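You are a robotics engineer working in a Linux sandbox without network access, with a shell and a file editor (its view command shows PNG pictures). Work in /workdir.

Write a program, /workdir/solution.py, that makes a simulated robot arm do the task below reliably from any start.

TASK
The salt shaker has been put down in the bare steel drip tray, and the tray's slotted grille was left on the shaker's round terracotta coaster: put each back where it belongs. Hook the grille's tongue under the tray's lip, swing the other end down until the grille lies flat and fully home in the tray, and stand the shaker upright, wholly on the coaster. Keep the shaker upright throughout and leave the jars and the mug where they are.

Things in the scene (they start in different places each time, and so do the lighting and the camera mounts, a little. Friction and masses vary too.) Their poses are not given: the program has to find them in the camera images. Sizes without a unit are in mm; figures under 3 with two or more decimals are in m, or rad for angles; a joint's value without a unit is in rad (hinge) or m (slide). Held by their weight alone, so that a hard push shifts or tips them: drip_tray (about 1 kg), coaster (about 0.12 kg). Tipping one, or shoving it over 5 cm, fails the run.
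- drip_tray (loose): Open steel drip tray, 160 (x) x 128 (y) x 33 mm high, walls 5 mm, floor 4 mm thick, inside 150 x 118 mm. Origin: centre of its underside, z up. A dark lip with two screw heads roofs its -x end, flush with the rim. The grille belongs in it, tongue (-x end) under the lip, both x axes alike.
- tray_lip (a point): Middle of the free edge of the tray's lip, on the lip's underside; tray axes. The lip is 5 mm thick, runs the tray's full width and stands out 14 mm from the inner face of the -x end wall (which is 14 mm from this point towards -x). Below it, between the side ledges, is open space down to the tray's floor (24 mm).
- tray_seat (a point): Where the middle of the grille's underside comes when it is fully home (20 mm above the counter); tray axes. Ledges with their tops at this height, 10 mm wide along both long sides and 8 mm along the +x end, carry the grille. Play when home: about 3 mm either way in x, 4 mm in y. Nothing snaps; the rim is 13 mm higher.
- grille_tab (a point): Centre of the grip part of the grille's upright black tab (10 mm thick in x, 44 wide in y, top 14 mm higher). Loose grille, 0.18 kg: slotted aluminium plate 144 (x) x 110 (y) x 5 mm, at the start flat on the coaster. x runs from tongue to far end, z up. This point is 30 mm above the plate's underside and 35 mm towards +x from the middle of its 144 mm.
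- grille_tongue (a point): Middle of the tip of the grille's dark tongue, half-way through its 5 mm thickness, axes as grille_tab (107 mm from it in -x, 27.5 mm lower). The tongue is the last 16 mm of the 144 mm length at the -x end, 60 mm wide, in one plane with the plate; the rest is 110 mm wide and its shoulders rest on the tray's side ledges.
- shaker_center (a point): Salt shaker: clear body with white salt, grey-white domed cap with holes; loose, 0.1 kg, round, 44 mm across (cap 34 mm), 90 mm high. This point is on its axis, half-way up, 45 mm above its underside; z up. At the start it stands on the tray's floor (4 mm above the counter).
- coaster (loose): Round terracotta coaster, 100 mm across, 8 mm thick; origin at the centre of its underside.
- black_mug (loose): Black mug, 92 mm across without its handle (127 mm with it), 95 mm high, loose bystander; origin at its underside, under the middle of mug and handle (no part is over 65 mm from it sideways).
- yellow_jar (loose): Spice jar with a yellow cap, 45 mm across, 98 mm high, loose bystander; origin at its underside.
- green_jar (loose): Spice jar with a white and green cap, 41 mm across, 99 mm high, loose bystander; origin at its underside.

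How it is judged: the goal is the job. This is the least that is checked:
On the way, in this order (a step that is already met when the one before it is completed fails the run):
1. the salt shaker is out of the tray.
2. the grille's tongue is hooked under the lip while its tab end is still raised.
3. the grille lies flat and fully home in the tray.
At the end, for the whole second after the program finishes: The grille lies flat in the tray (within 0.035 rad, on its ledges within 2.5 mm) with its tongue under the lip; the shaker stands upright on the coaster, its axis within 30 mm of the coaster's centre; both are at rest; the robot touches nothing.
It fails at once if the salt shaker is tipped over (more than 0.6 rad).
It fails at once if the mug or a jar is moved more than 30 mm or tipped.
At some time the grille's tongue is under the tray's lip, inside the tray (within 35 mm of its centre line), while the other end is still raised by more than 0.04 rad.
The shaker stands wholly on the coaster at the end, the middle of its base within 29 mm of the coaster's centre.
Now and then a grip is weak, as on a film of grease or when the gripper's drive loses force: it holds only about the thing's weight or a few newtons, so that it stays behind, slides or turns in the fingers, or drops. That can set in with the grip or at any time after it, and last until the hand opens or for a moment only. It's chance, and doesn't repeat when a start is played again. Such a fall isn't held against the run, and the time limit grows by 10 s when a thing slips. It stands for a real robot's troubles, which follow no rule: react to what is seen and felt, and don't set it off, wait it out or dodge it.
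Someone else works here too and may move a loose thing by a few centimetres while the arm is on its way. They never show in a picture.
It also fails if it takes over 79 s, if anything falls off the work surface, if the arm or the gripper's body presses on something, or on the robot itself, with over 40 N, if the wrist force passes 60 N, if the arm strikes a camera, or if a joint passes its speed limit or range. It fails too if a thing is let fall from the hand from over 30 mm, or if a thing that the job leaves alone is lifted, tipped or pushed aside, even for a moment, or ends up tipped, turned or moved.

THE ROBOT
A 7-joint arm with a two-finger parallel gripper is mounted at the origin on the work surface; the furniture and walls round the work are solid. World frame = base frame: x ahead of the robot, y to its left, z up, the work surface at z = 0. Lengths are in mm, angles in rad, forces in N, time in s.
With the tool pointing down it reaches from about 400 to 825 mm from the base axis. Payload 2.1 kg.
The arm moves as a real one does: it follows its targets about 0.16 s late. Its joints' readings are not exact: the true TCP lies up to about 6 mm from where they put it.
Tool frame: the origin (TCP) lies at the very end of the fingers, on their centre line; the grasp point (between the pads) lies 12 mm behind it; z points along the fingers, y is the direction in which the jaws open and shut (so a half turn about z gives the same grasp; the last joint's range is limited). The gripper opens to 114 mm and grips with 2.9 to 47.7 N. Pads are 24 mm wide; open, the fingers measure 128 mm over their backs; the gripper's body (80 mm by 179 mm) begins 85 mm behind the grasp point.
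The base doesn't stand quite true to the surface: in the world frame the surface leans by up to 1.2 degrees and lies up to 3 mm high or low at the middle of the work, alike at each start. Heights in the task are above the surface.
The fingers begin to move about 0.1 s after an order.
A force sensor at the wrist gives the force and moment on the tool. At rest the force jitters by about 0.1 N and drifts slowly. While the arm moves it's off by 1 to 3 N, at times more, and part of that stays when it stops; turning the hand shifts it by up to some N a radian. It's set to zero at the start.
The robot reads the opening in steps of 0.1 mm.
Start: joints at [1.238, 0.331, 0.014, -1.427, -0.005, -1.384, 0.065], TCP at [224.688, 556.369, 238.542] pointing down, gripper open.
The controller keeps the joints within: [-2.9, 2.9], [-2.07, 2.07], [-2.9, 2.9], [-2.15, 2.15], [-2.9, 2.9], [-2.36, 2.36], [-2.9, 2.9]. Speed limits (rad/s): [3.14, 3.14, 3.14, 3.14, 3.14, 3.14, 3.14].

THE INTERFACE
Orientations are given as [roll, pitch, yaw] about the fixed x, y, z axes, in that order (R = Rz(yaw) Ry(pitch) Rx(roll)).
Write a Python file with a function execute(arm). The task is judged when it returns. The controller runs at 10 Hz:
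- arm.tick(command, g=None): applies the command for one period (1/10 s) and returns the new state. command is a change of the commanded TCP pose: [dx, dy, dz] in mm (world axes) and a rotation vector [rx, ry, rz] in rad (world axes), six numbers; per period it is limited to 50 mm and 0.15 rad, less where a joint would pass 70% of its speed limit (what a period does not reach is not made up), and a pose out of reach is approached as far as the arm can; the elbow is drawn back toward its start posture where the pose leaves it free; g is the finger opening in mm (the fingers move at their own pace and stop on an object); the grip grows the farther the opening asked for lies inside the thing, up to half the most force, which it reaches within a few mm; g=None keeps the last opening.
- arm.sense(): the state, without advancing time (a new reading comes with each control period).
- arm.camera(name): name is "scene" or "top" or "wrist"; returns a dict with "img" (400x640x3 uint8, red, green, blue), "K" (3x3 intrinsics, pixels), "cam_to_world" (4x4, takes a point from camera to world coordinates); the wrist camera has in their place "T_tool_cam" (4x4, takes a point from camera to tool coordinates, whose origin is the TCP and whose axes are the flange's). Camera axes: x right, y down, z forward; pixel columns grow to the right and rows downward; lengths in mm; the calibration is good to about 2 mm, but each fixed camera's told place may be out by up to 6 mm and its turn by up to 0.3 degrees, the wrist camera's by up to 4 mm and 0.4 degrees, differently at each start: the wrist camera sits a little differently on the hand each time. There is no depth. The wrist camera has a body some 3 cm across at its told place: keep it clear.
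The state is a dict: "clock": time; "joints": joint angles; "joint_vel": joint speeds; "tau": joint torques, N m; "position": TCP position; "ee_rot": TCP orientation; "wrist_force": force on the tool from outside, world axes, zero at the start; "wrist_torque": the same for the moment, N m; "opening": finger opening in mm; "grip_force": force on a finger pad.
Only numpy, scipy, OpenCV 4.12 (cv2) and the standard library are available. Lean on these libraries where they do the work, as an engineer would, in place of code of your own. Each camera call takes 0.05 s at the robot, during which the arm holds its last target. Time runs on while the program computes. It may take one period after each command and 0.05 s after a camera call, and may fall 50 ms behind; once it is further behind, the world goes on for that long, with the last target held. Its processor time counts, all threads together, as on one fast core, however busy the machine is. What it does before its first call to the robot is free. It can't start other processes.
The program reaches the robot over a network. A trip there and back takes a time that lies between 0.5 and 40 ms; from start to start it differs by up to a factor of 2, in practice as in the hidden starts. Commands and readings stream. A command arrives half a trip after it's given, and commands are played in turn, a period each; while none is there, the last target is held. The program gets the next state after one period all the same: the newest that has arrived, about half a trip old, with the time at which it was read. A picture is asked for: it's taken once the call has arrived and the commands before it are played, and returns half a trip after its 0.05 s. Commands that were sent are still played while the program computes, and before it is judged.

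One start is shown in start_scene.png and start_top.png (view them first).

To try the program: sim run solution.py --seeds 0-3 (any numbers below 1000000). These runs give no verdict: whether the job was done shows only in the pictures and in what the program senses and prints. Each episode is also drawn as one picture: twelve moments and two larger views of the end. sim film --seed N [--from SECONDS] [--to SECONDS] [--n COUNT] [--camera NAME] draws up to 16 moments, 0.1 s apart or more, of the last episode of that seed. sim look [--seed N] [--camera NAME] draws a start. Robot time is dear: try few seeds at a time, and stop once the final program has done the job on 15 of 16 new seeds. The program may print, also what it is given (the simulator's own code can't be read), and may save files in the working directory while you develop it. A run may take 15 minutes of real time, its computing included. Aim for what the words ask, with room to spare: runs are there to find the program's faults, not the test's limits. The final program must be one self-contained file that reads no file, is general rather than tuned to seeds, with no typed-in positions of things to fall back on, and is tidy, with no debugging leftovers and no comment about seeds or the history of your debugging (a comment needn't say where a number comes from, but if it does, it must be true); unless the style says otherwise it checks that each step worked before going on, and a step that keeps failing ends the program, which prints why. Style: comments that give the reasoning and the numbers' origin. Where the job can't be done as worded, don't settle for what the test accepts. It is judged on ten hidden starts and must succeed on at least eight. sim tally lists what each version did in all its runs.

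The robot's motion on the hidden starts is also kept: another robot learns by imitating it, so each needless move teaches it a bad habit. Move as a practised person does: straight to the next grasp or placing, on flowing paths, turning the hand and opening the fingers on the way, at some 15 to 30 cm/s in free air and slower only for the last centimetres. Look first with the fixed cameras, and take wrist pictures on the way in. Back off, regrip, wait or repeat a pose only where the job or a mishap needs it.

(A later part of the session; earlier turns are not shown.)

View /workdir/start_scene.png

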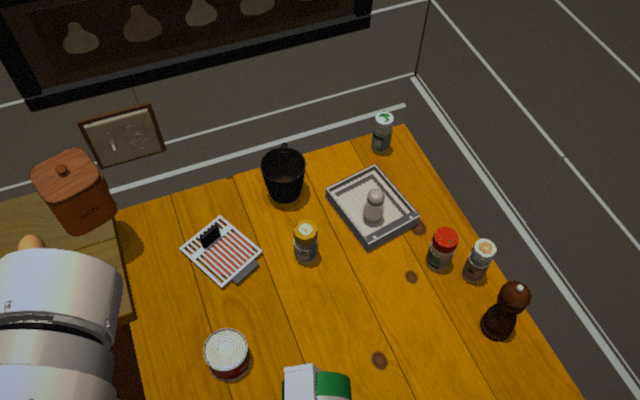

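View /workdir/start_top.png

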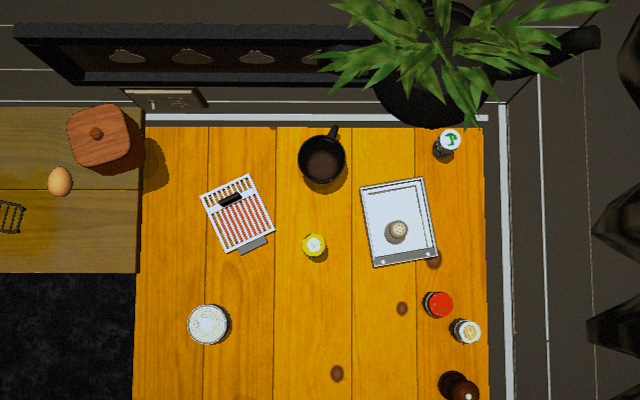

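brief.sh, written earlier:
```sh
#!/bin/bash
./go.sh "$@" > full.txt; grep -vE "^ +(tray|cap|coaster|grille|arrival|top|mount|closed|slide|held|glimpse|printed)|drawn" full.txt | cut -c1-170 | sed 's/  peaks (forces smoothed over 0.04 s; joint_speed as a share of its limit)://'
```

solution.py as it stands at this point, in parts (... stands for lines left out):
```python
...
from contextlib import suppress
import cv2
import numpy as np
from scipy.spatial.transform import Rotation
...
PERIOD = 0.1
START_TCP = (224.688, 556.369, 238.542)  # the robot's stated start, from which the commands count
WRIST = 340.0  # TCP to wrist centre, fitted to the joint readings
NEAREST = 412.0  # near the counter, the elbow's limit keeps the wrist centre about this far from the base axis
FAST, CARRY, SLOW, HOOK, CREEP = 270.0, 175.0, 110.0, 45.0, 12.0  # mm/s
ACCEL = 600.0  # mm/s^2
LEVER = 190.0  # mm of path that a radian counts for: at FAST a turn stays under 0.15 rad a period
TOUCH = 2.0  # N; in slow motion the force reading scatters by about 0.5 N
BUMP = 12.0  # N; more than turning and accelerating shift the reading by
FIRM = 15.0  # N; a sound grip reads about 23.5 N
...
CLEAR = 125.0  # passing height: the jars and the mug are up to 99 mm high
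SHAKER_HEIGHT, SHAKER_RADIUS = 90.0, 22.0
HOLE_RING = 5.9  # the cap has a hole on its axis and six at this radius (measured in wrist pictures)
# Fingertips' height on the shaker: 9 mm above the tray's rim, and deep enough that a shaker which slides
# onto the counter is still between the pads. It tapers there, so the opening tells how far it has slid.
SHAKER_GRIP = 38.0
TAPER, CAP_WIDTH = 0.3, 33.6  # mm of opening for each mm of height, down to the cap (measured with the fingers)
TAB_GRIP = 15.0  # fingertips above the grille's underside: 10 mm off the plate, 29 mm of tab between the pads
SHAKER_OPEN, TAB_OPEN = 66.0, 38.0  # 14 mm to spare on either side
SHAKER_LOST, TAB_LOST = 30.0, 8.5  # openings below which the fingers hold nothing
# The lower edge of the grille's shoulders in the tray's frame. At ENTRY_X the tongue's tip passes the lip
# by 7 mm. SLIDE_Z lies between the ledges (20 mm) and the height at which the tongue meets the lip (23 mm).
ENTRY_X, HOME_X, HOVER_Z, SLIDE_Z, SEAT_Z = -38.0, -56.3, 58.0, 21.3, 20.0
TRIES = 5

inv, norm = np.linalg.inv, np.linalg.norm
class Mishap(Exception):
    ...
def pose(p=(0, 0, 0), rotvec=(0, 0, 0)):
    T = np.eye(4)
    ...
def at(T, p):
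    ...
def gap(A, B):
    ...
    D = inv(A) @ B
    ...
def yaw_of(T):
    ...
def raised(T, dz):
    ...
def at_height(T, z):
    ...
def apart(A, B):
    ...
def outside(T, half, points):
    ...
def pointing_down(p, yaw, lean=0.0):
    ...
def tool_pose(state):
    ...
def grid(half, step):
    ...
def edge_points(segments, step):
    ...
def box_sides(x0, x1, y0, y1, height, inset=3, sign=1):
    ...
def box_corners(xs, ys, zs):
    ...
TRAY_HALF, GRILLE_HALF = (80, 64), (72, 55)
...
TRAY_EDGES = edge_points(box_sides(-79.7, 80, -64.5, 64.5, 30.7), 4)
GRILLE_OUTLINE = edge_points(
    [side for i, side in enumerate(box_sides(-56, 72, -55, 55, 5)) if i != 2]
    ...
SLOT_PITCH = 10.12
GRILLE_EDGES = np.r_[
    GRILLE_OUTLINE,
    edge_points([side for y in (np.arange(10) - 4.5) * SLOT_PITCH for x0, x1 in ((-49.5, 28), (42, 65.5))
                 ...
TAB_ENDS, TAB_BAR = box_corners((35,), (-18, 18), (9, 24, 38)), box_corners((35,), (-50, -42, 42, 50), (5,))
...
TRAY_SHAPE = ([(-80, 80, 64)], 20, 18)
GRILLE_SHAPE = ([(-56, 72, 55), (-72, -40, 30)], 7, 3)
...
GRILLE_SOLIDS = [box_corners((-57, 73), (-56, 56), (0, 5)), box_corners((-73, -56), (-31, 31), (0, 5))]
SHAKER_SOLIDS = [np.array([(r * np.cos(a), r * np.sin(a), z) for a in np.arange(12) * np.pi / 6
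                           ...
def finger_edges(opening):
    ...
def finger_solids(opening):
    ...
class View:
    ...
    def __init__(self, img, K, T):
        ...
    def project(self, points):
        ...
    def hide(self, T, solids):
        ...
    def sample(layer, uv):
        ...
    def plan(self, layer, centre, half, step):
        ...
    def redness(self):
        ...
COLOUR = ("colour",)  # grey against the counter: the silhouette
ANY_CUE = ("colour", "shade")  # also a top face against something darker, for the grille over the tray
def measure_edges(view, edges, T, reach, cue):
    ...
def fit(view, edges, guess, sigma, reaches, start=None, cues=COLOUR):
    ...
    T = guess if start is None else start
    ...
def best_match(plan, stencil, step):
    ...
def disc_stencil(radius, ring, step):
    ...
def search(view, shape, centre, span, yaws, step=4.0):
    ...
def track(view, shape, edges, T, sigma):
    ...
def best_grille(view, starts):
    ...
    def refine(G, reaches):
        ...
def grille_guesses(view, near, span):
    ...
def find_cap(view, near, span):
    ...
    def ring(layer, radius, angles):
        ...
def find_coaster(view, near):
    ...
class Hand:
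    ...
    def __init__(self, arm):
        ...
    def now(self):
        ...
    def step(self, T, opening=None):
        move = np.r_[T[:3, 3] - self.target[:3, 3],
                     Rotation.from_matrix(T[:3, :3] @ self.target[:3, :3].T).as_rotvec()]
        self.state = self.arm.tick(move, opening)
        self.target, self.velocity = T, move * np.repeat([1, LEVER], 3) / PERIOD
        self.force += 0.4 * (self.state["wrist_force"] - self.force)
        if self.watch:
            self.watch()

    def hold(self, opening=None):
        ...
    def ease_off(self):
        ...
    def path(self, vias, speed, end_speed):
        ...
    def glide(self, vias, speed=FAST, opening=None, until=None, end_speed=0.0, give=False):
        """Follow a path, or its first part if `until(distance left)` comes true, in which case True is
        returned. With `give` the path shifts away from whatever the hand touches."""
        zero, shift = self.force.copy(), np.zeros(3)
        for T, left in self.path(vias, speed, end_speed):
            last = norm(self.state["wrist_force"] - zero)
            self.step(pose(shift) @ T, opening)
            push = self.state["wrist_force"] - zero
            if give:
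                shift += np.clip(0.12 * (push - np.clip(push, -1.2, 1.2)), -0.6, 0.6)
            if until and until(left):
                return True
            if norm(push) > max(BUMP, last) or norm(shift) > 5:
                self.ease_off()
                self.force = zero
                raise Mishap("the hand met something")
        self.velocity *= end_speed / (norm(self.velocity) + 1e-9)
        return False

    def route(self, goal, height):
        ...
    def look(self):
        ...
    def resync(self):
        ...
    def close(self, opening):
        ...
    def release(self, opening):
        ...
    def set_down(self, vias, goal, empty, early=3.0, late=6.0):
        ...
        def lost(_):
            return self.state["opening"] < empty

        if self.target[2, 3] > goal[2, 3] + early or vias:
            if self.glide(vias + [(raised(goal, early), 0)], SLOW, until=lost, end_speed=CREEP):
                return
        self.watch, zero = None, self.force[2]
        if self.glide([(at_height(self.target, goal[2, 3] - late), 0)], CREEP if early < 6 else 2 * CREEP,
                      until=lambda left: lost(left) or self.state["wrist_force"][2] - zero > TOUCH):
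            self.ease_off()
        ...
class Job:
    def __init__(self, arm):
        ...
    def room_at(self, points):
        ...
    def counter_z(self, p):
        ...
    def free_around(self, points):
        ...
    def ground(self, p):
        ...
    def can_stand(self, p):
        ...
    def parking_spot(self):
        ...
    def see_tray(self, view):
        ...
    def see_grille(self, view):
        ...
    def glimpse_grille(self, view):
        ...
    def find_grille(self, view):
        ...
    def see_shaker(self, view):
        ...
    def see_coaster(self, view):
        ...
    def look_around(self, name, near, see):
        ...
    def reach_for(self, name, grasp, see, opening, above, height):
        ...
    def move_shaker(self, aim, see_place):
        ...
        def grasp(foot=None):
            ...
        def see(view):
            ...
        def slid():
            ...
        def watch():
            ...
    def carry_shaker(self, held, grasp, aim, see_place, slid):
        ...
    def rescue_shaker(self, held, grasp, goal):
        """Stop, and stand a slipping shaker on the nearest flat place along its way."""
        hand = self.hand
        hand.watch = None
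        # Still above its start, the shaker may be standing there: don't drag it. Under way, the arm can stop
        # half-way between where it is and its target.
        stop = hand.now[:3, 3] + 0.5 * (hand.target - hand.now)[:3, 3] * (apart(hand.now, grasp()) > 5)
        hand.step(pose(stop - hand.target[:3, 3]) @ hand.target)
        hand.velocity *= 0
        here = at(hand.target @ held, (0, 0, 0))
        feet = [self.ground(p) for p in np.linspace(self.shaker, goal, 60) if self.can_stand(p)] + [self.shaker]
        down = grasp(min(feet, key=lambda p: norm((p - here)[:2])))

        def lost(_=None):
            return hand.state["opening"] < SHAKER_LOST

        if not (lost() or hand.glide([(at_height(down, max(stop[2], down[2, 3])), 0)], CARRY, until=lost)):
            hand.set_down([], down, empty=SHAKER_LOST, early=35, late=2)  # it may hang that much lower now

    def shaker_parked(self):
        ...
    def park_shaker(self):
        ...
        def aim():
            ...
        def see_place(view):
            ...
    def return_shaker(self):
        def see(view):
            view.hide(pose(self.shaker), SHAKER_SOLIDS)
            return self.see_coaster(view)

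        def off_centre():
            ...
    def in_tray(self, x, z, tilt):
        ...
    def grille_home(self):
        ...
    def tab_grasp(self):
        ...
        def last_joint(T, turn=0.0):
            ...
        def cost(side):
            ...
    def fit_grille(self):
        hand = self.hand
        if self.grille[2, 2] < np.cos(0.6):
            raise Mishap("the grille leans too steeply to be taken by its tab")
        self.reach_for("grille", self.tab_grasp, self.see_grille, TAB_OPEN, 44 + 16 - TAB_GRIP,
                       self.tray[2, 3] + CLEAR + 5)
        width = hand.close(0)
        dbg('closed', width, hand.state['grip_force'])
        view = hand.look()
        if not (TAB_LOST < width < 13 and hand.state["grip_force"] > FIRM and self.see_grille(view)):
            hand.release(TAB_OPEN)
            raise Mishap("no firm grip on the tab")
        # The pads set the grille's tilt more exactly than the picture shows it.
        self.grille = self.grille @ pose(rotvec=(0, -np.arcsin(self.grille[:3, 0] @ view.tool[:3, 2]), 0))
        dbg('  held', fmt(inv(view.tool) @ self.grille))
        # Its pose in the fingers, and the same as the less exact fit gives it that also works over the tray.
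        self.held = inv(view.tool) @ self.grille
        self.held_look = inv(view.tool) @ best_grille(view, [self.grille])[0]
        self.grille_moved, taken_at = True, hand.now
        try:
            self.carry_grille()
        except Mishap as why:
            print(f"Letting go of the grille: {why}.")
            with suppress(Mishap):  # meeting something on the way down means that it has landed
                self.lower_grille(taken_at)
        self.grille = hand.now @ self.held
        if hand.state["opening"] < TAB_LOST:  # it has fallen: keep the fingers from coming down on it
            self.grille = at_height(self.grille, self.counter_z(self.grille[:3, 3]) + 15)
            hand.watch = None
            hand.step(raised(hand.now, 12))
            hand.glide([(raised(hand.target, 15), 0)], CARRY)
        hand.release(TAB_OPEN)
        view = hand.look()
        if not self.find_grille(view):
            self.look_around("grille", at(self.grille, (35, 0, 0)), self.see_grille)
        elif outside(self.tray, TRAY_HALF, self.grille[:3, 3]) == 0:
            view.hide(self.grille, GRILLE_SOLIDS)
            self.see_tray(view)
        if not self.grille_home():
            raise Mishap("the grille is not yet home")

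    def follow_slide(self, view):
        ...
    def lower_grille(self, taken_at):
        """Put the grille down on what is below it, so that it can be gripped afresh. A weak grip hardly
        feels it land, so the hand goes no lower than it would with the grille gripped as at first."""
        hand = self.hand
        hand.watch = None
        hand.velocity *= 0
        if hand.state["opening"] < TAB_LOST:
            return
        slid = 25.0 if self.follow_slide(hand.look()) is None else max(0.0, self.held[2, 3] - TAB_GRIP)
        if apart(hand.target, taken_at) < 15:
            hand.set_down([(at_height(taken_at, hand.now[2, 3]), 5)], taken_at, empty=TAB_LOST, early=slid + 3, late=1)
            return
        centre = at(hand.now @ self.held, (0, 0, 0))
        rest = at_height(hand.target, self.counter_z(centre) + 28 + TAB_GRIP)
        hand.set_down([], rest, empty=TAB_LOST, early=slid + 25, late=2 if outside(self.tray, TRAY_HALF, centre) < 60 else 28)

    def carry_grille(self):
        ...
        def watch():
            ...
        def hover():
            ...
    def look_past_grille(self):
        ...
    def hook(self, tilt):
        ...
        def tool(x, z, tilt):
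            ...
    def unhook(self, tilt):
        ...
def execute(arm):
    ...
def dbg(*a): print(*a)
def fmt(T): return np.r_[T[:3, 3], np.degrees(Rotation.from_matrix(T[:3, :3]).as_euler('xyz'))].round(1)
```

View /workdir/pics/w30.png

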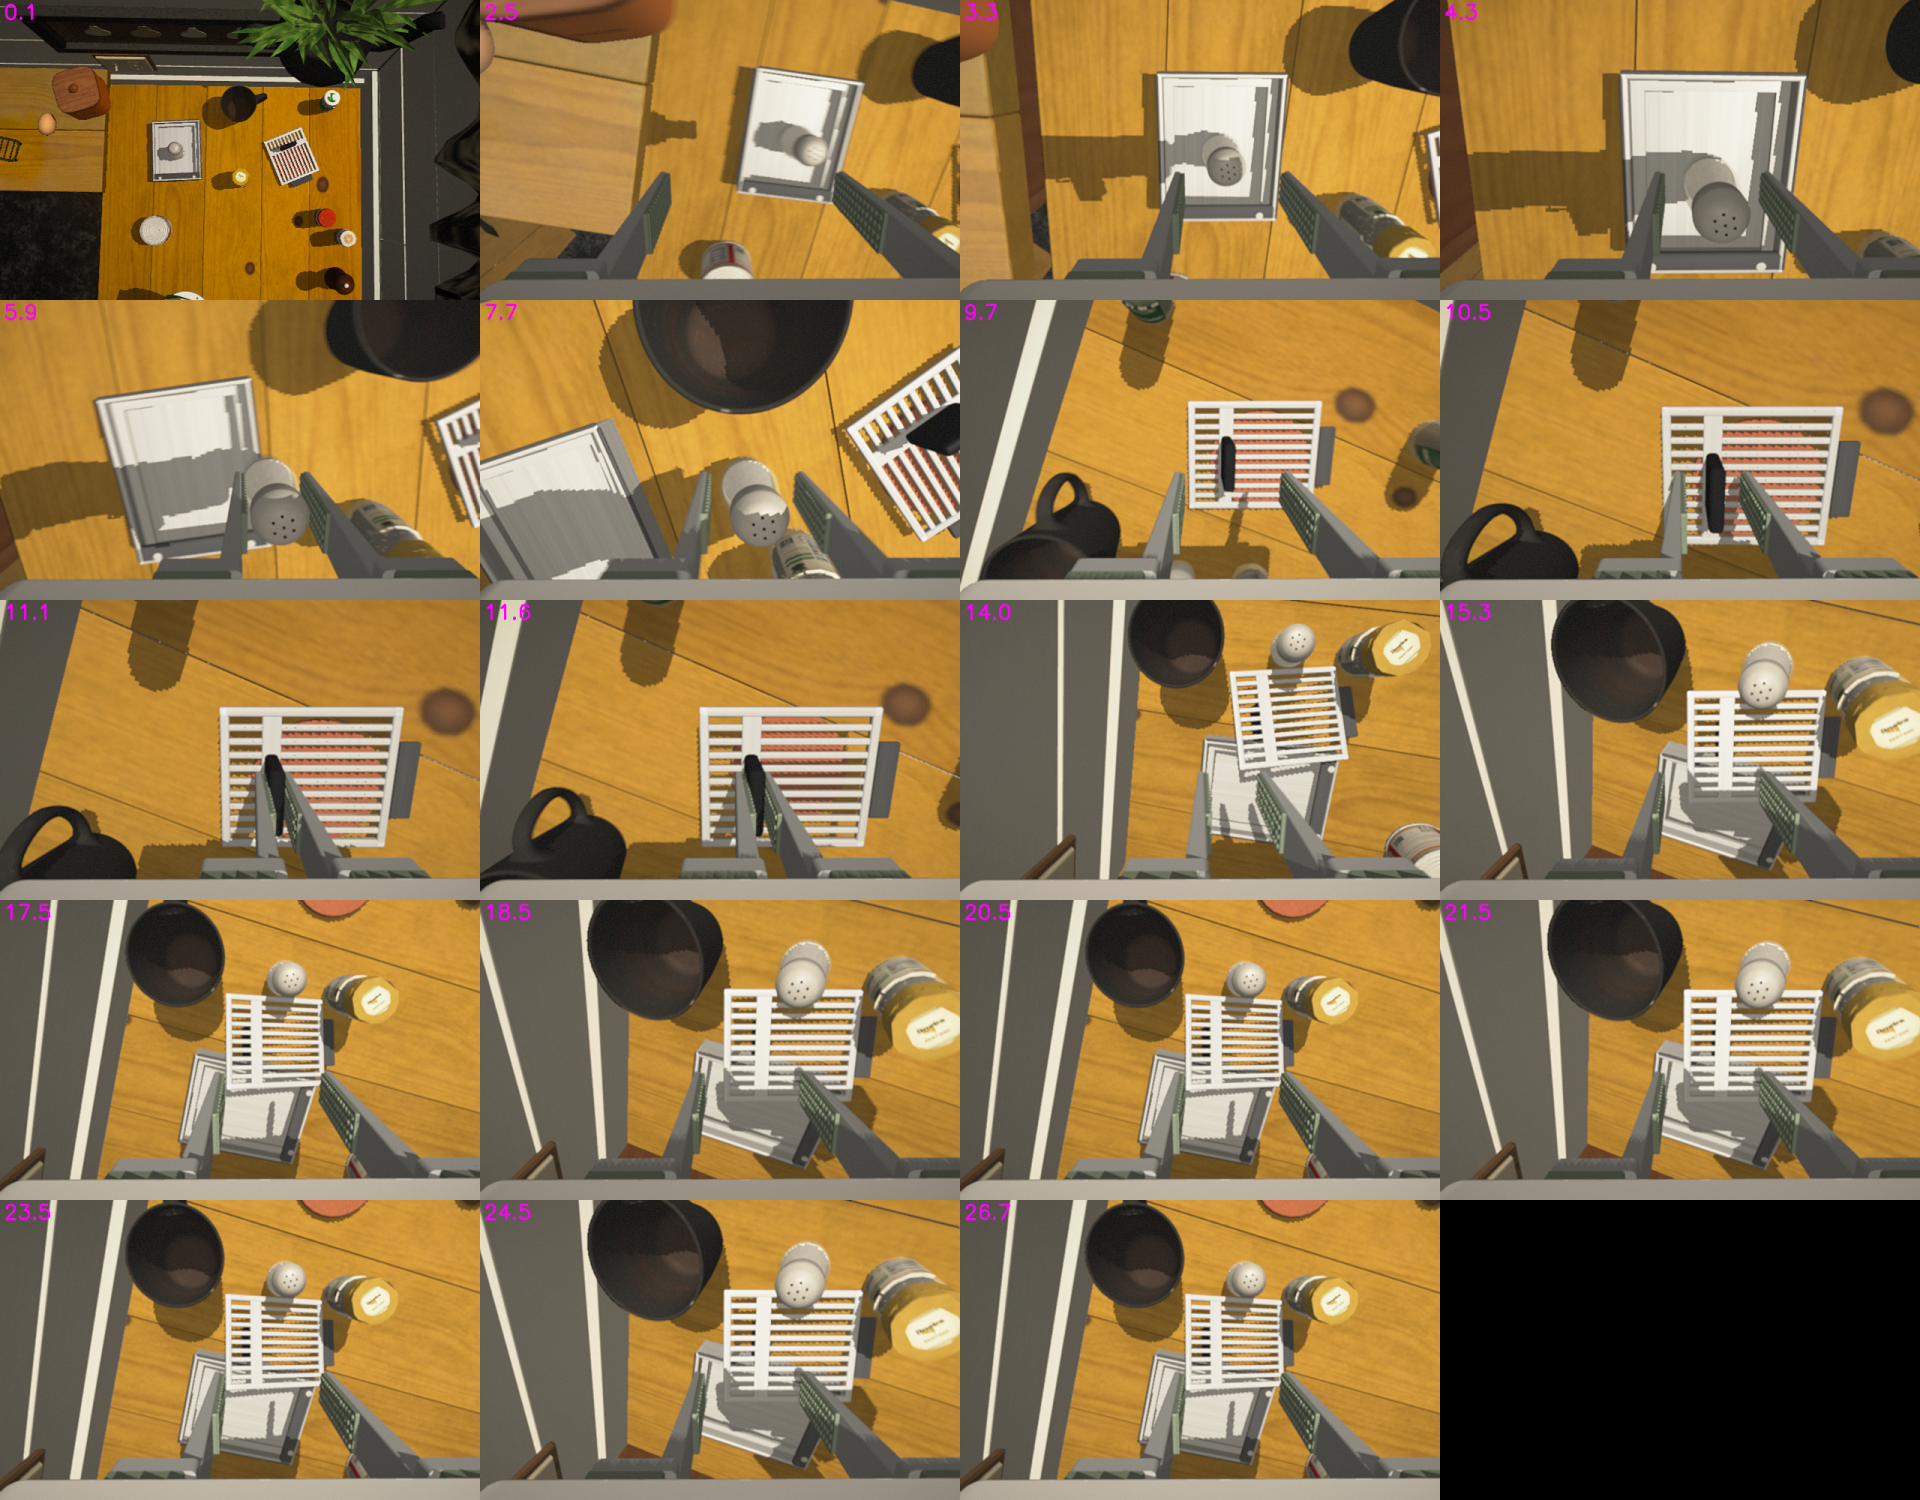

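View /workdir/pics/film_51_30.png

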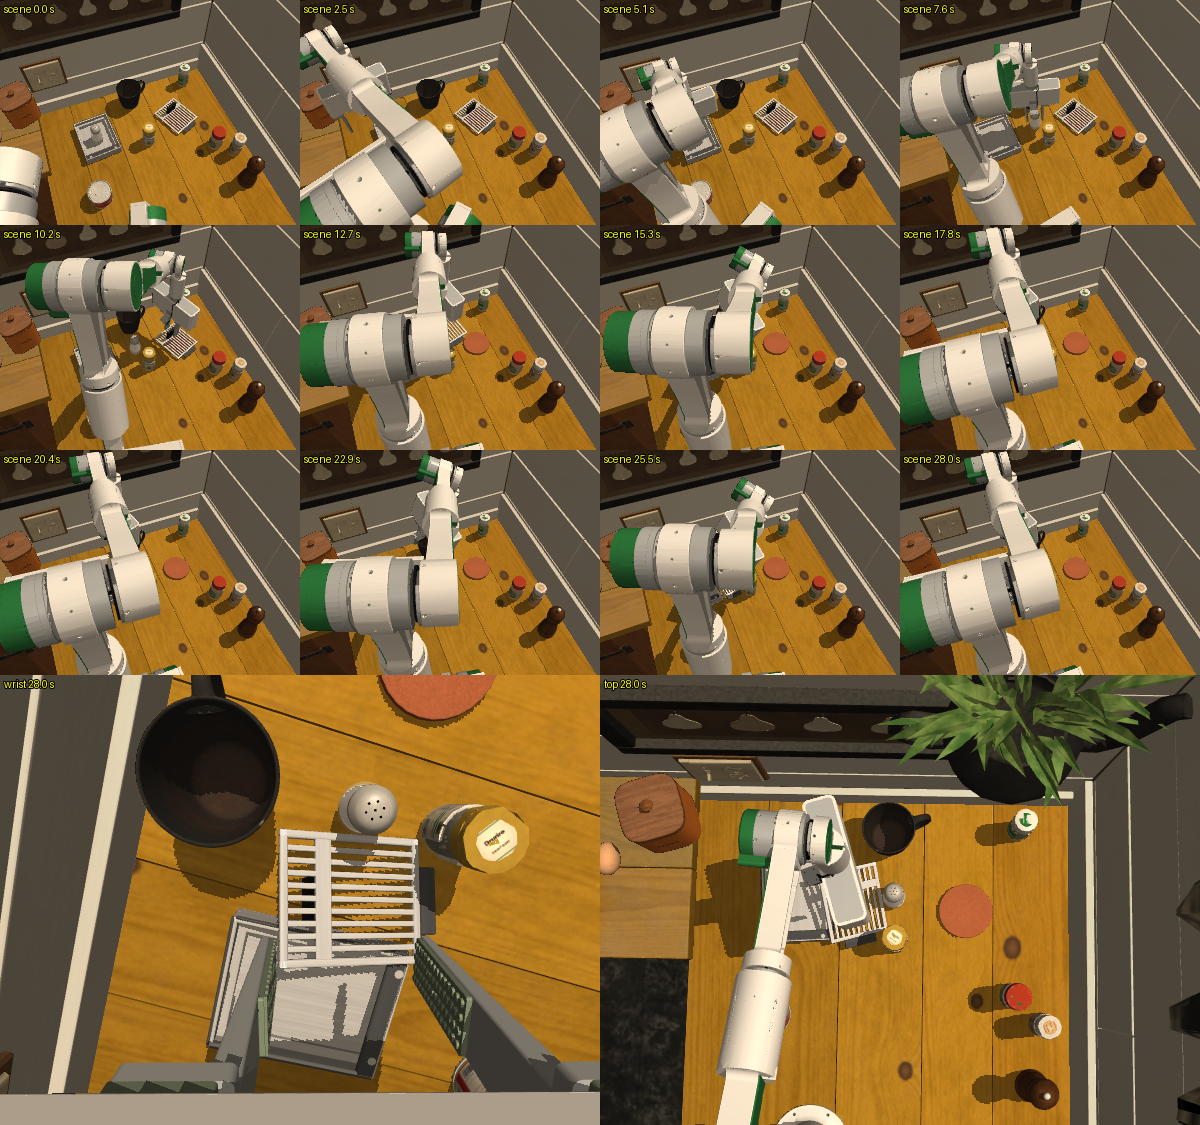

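```bash
cd /workdir && python3 - <<'P'
s=open('solution.py').read()
s=s.replace('''        self.force += 0.4 * (self.state["wrist_force"] - self.force)
''','''        # The reading drifts by a few newtons at most; a greater jump is contact and must not become the zero.
        self.force += 0.4 * np.clip(self.state["wrist_force"] - self.force, -3, 3)
''')
s=s.replace('''                self.ease_off()
                self.force = zero
''','''                self.ease_off()
''')
s=s.replace('''            hand.watch = None
            hand.step(raised(hand.now, 12))
            hand.glide([(raised(hand.target, 15), 0)], CARRY)
''','''            hand.step(raised(hand.now, 12))
            with suppress(Mishap):
                hand.glide([(raised(hand.target, 15), 0)], CARRY)
''')
s=s.replace('''        self.grille = hand.now @ self.held
        if hand.state''','''        self.grille, hand.watch = hand.now @ self.held, None
        if hand.state''')
open('solution.py','w').write(s)
P
sed "s/COND/d<25 and z<95/" drop.tpl > drop.txt; ./brief.sh 29 drop.txt
```

```text
seed 29: ran (31.07 s, 0.82 s of it while the program computed)
 {'wrist_N': 30.26, 'joint_speed': 0.48}
    set down 7.8 -0.5
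    DROP 14.3333 [18.12  0.37 79.58]
    Letting go of the grille: it has slipped out.
      find grille 15.7 [458.7  35.3  33.2   0.6  -5.5  -7.3] 0.74 5
    home [25.    0.95  7.02 -0.   -0.11 -0.  ]
    Fitting the grille: the grille is not yet home.
      find grille 17.4 [459.   35.5  33.1   0.9  -6.   -7.2] 0.73 1
      find grille 18.0 [460.5  35.6  33.6   1.2  -5.2  -7.3] 0.78 1
    set down 21.8 -0.1
      find grille 22.2 [433.9  38.2  26.2   1.6   0.1  -7.1] 0.77 1
    home [-0.49 -0.26 -0.35  0.01 -0.01  0.  ]
    set down 28.5 0.5
    off centre 3.4044009167110674
    Done: the grille is home and the shaker stands on its coaster.
1 run
```

```bash
cd /workdir && cp solution.py solution_dbg.py && python3 - <<'P'
import re,ast
s=open('solution.py').read()
s=s[:s.index('\n\ndef dbg')]
s=''.join(l for l in s.splitlines(True) if not l.strip().startswith('dbg('))
s=s.replace('''        hand.set_down([], rest, empty=TAB_LOST, early=slid + 25, late=2 if outside(self.tray, TRAY_HALF, centre) < 60 else 28)
''','''        over_tray = outside(self.tray, TRAY_HALF, centre) < 60
        hand.set_down([], rest, empty=TAB_LOST, early=slid + 25, late=2 if over_tray else 28)
''')
s=s.replace('''SHAKER_OPEN, TAB_OPEN = 66.0, 38.0  # 14 mm to spare on either side''','''SHAKER_OPEN, TAB_OPEN = 66.0, 38.0  # 14 mm to spare on either side of where the pads grip''')
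s=s.replace('''            return self.see_coaster(view)

        def off_centre''','''            return self.see_coaster(view)

        def off_centre''')
open('solution.py','w').write(s)
t=ast.parse(s)
names=[n.id for n in ast.walk(t) if isinstance(n,ast.Name) and isinstance(n.ctx,ast.Load)]+[n.attr for n in ast.walk(t) if isinstance(n,ast.Attribute) and isinstance(n.ctx,ast.Load)]
defs={n.id for n in ast.walk(t) if isinstance(n,ast.Name) and isinstance(n.ctx,ast.Store)}|{n.name for n in ast.walk(t) if isinstance(n,ast.FunctionDef)}|{n.attr for n in ast.walk(t) if isinstance(n,ast.Attribute) and isinstance(n.ctx,ast.Store)}|{a.arg for n in ast.walk(t) if isinstance(n,ast.arguments) for a in n.args}
print(defs-set(names))
print([(i+1,len(l)) for i,l in enumerate(s.splitlines()) if len(l)>120], len(s.splitlines()))
P
grep -nE "dbg|fmt|seed" solution.py; tail -5 solution.py; sim run solution.py --seeds 100-103
```

```text
{'__init__', '_', 'execute'}
[] 1069
                print(f"{name}: {why}.")
        else:
            print(f"Stopped: {name.lower()} failed {TRIES} times.")
            return
    print("Done: the grille is home and the shaker stands on its coaster.")
seed 100: ran (28.32 s, 0.05 s of it while the program computed)
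  peaks (forces smoothed over 0.04 s; joint_speed as a share of its limit): {'wrist_N': 13.08, 'joint_speed': 0.48}
  printed:
    Setting the shaker down: it is slipping.
    Standing the shaker on the coaster: the shaker is not yet in the middle of the coaster.
    Done: the grille is home and the shaker stands on its coaster.
seed 101: ran (27.39 s, 0.07 s of it while the program computed)
  peaks (forces smoothed over 0.04 s; joint_speed as a share of its limit): {'wrist_N': 11.07, 'joint_speed': 0.5}
  printed:
    Done: the grille is home and the shaker stands on its coaster.
seed 102: ran (25.6 s, 0.06 s of it while the program computed)
  peaks (forces smoothed over 0.04 s; joint_speed as a share of its limit): {'wrist_N': 8.6, 'joint_speed': 0.48}
  printed:
    Done: the grille is home and the shaker stands on its coaster.
seed 103: ran (28.43 s, 0.06 s of it while the program computed)
  peaks (forces smoothed over 0.04 s; joint_speed as a share of its limit): {'wrist_N': 7.23, 'joint_speed': 0.47}
  printed:
    Done: the grille is home and the shaker stands on its coaster.
seed 100 drawn, picture: /workdir/pics/film_56_100.png
seed 101 drawn, picture: /workdir/pics/film_56_101.png
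seed 102 drawn, picture: /workdir/pics/film_56_102.png
seed 103 drawn, picture: /workdir/pics/film_56_103.png
4 run
```

```bash
cd /workdir && cat > ends.py <<'P'
import cv2,sys,glob,numpy as np
ims=[]
for s in sys.argv[1:]:
    f=sorted(glob.glob(f'pics/film_*_{s}.png'),key=lambda f:int(f.split('_')[1]))[-1]
    im=cv2.imread(f)[675:]; cv2.putText(im,s,(500,40),0,1.2,(255,0,255),3); ims.append(cv2.resize(im,None,fx=.8,fy=.8,interpolation=cv2.INTER_AREA))
cv2.imwrite('pics/ends.png',np.vstack([np.hstack(ims[i:i+2]) for i in range(0,len(ims),2)]))
P
python3 ends.py 100 101 102 103; sim tally | tail -3
```

View /workdir/pics/ends.png

```text
version 21, dev.py: 1 runs, on seeds 30; peak wrist force 14 N, highest fall 19 mm, largest shift of a thing to be left alone 5 mm
version 22, dev.py: 1 runs, on seeds 29; peak wrist force 30 N, highest fall 15 mm, largest shift of a thing to be left alone 0 mm
version 23, solution.py as it stands: 4 runs, on seeds 100-103; peak wrist force 13 N, highest fall 0 mm, largest shift of a thing to be left alone 0 mm
```

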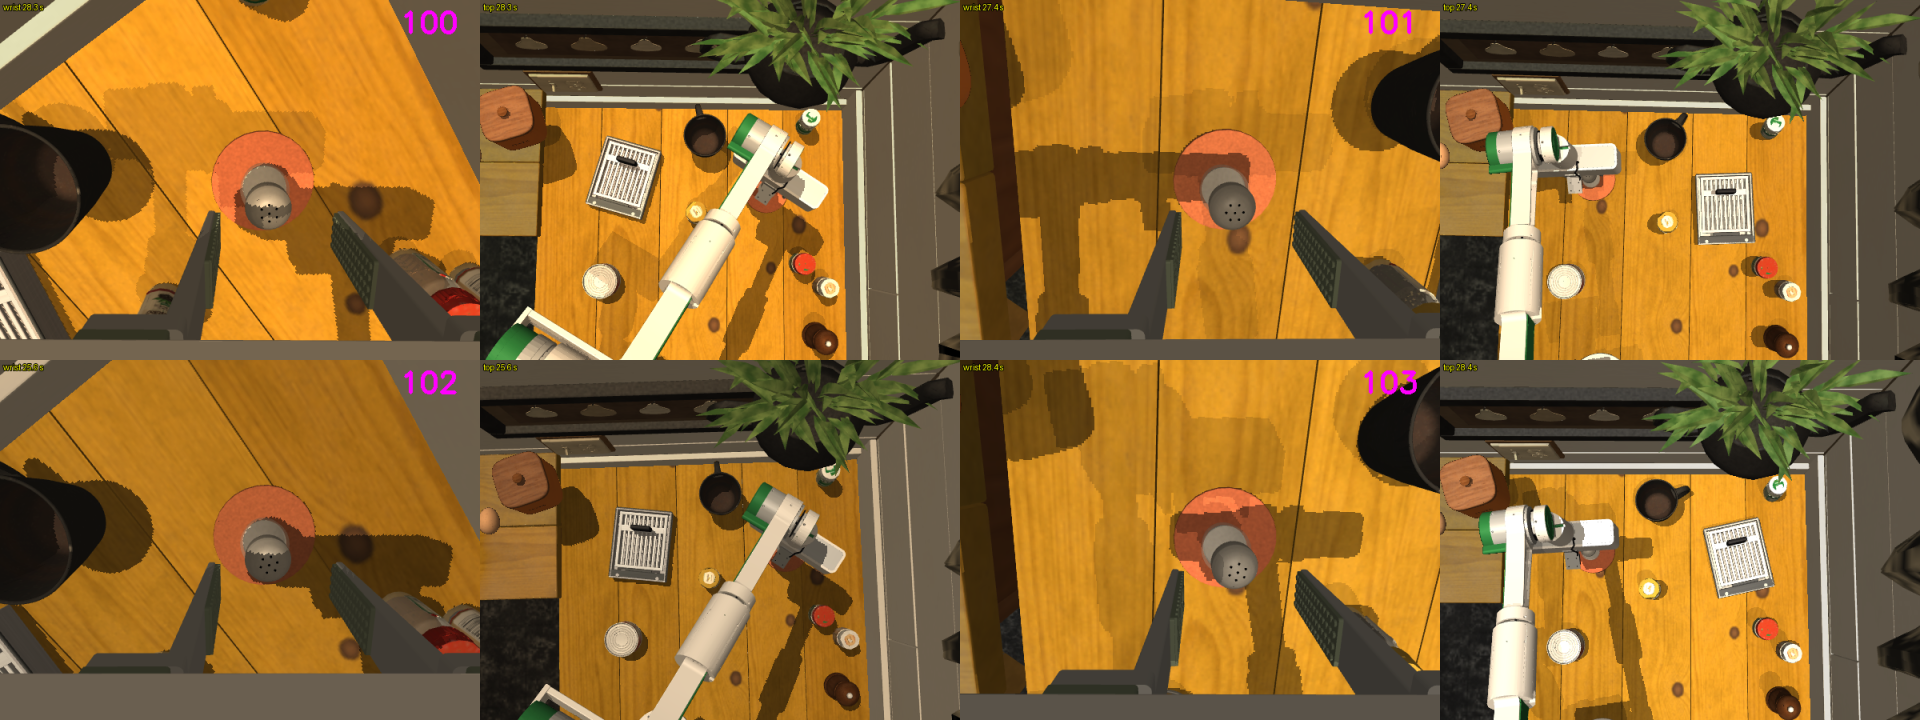

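```bash
cd /workdir && sim run solution.py --seeds 104-109 | grep -v drawn | cut -c1-170; python3 ends.py 104 105 106 107 108 109; sim tally | tail -1
```

View /workdir/pics/ends.png

```text
seed 104: ran (25.53 s, 0.05 s of it while the program computed)
  peaks (forces smoothed over 0.04 s; joint_speed as a share of its limit): {'wrist_N': 13.87, 'joint_speed': 0.47}
  printed:
    Done: the grille is home and the shaker stands on its coaster.
seed 105: ran (26.26 s, 0.05 s of it while the program computed)
  peaks (forces smoothed over 0.04 s; joint_speed as a share of its limit): {'wrist_N': 12.47, 'joint_speed': 0.44}
  printed:
    Done: the grille is home and the shaker stands on its coaster.
seed 106: ran (27.1 s)
  peaks (forces smoothed over 0.04 s; joint_speed as a share of its limit): {'wrist_N': 8.19, 'joint_speed': 0.4}
  printed:
    Done: the grille is home and the shaker stands on its coaster.
seed 107: ran (26.31 s, 0.07 s of it while the program computed)
  peaks (forces smoothed over 0.04 s; joint_speed as a share of its limit): {'wrist_N': 10.42, 'joint_speed': 0.42}
  printed:
    Done: the grille is home and the shaker stands on its coaster.
seed 108: ran (26.25 s, 0.12 s of it while the program computed)
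  peaks (forces smoothed over 0.04 s; joint_speed as a share of its limit): {'wrist_N': 14.71, 'joint_speed': 0.45}
  printed:
    Done: the grille is home and the shaker stands on its coaster.
seed 109: ran (27.37 s)
  peaks (forces smoothed over 0.04 s; joint_speed as a share of its limit): {'wrist_N': 12.31, 'joint_speed': 0.43}
  printed:
    Done: the grille is home and the shaker stands on its coaster.
6 run
version 23, solution.py as it stands: 10 runs, on seeds 100-109; peak wrist force 15 N, highest fall 0 mm, largest shift of a thing to be left alone 0 mm
```

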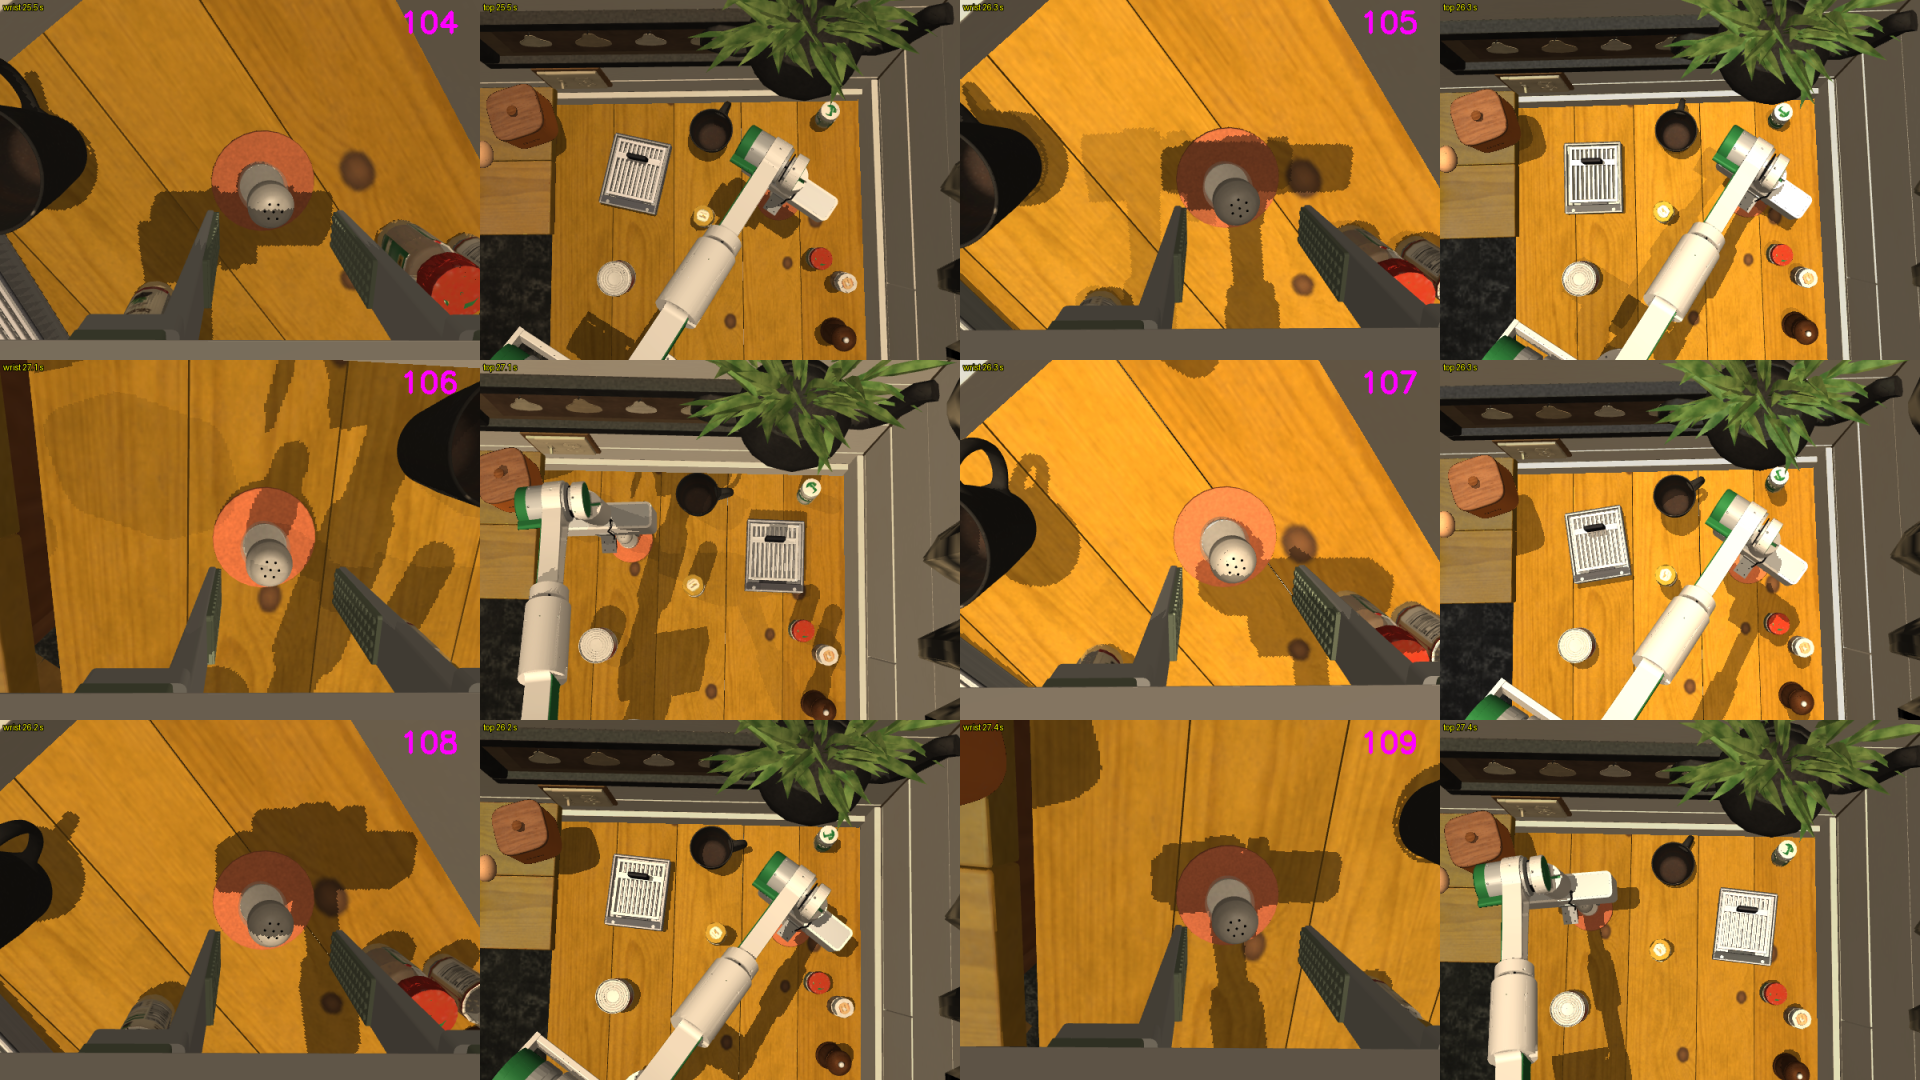

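```bash
cd /workdir && sim run solution.py --seeds 110-115 | grep -v drawn | cut -c1-170; python3 ends.py 110 111 112 113 114 115; sim tally | tail -1
```

View /workdir/pics/ends.png

```text
seed 110: ran (26.02 s, 0.07 s of it while the program computed)
  peaks (forces smoothed over 0.04 s; joint_speed as a share of its limit): {'wrist_N': 10.87, 'joint_speed': 0.47}
  printed:
    Done: the grille is home and the shaker stands on its coaster.
seed 111: ran (27.11 s)
  peaks (forces smoothed over 0.04 s; joint_speed as a share of its limit): {'wrist_N': 11.26, 'joint_speed': 0.41}
  printed:
    Done: the grille is home and the shaker stands on its coaster.
seed 112: ran (25.74 s, 0.06 s of it while the program computed)
  peaks (forces smoothed over 0.04 s; joint_speed as a share of its limit): {'wrist_N': 21.58, 'joint_speed': 0.49}
  printed:
    Setting the shaker down: it is slipping.
    Done: the grille is home and the shaker stands on its coaster.
seed 113: ran (27.62 s, 0.06 s of it while the program computed)
  peaks (forces smoothed over 0.04 s; joint_speed as a share of its limit): {'wrist_N': 12.26, 'joint_speed': 0.48}
  printed:
    Done: the grille is home and the shaker stands on its coaster.
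seed 114: ran (26.67 s, 0.06 s of it while the program computed)
  peaks (forces smoothed over 0.04 s; joint_speed as a share of its limit): {'wrist_N': 9.34, 'joint_speed': 0.47}
  printed:
    Done: the grille is home and the shaker stands on its coaster.
seed 115: ran (28.2 s)
  peaks (forces smoothed over 0.04 s; joint_speed as a share of its limit): {'wrist_N': 7.69, 'joint_speed': 0.5}
  printed:
    Done: the grille is home and the shaker stands on its coaster.
6 run
version 23, solution.py as it stands: 16 runs, on seeds 100-115; peak wrist force 22 N, highest fall 0 mm, largest shift of a thing to be left alone 0 mm
```

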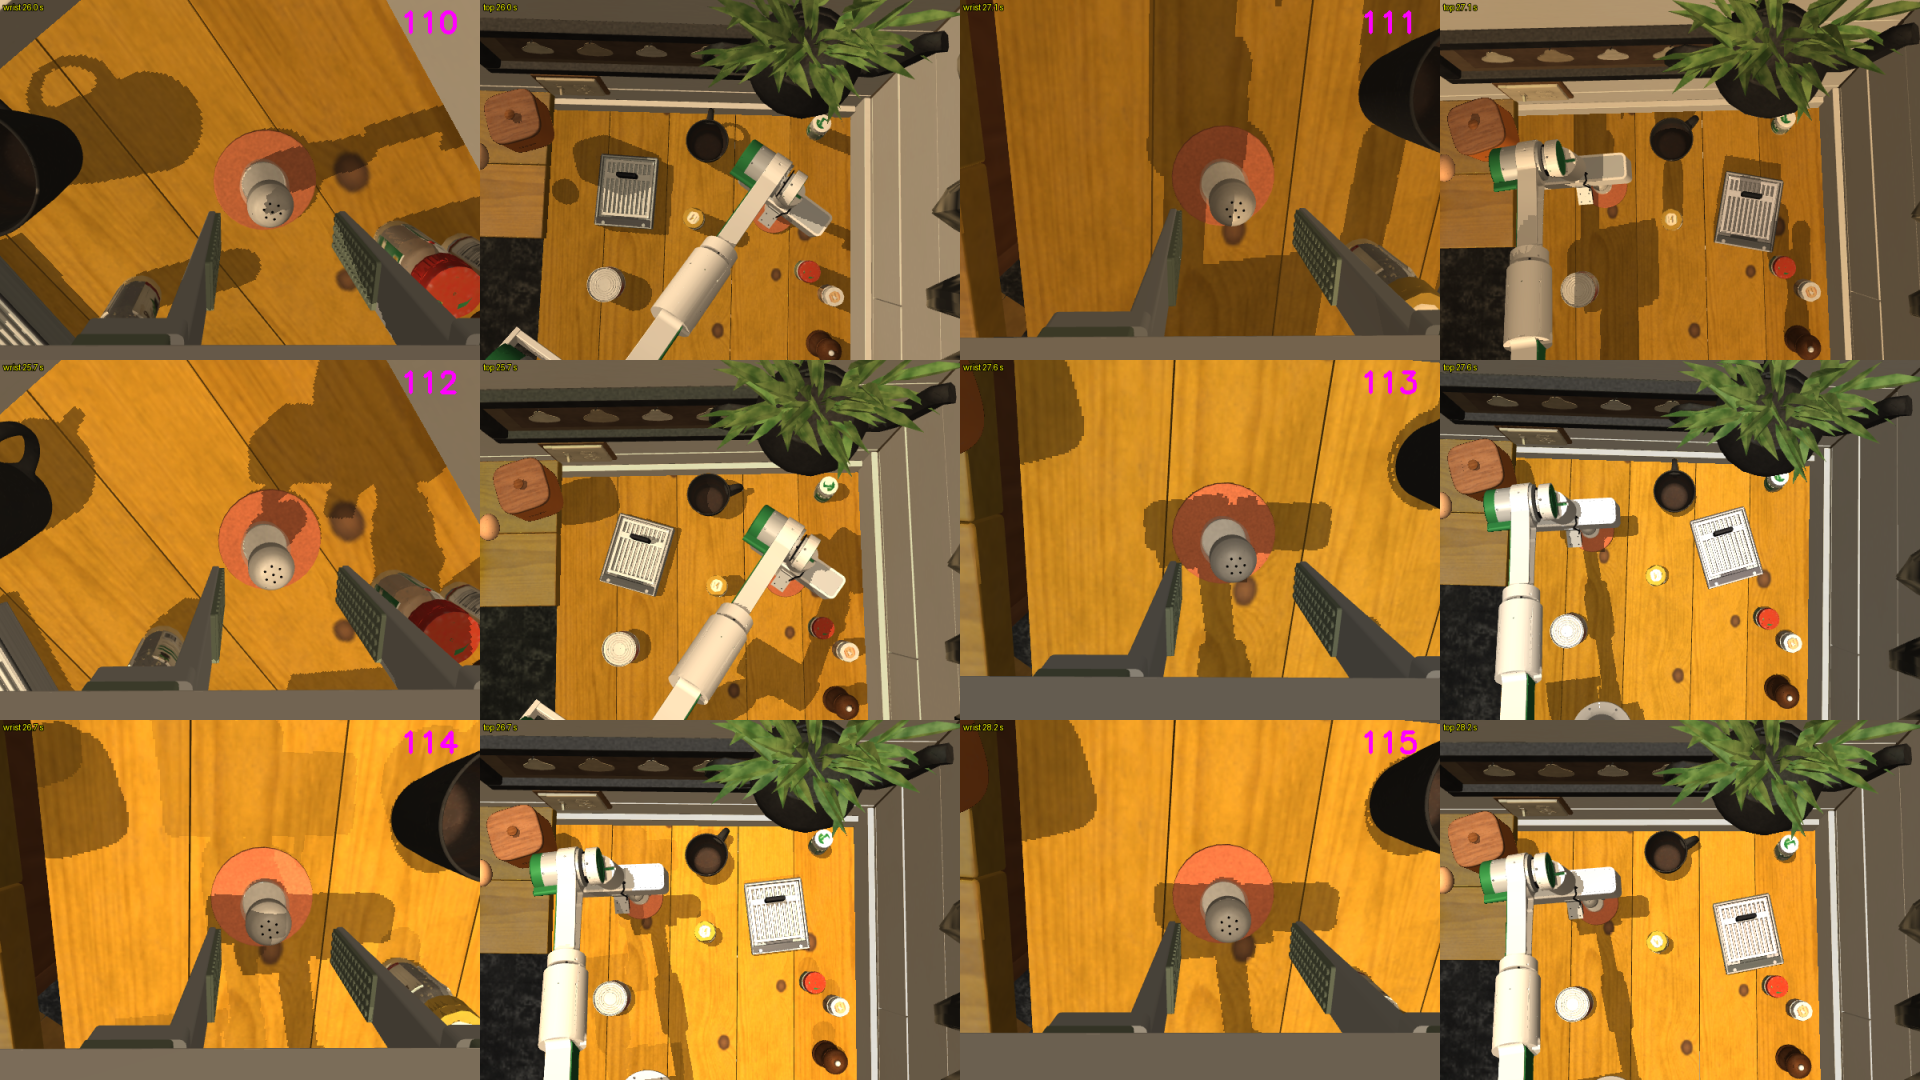

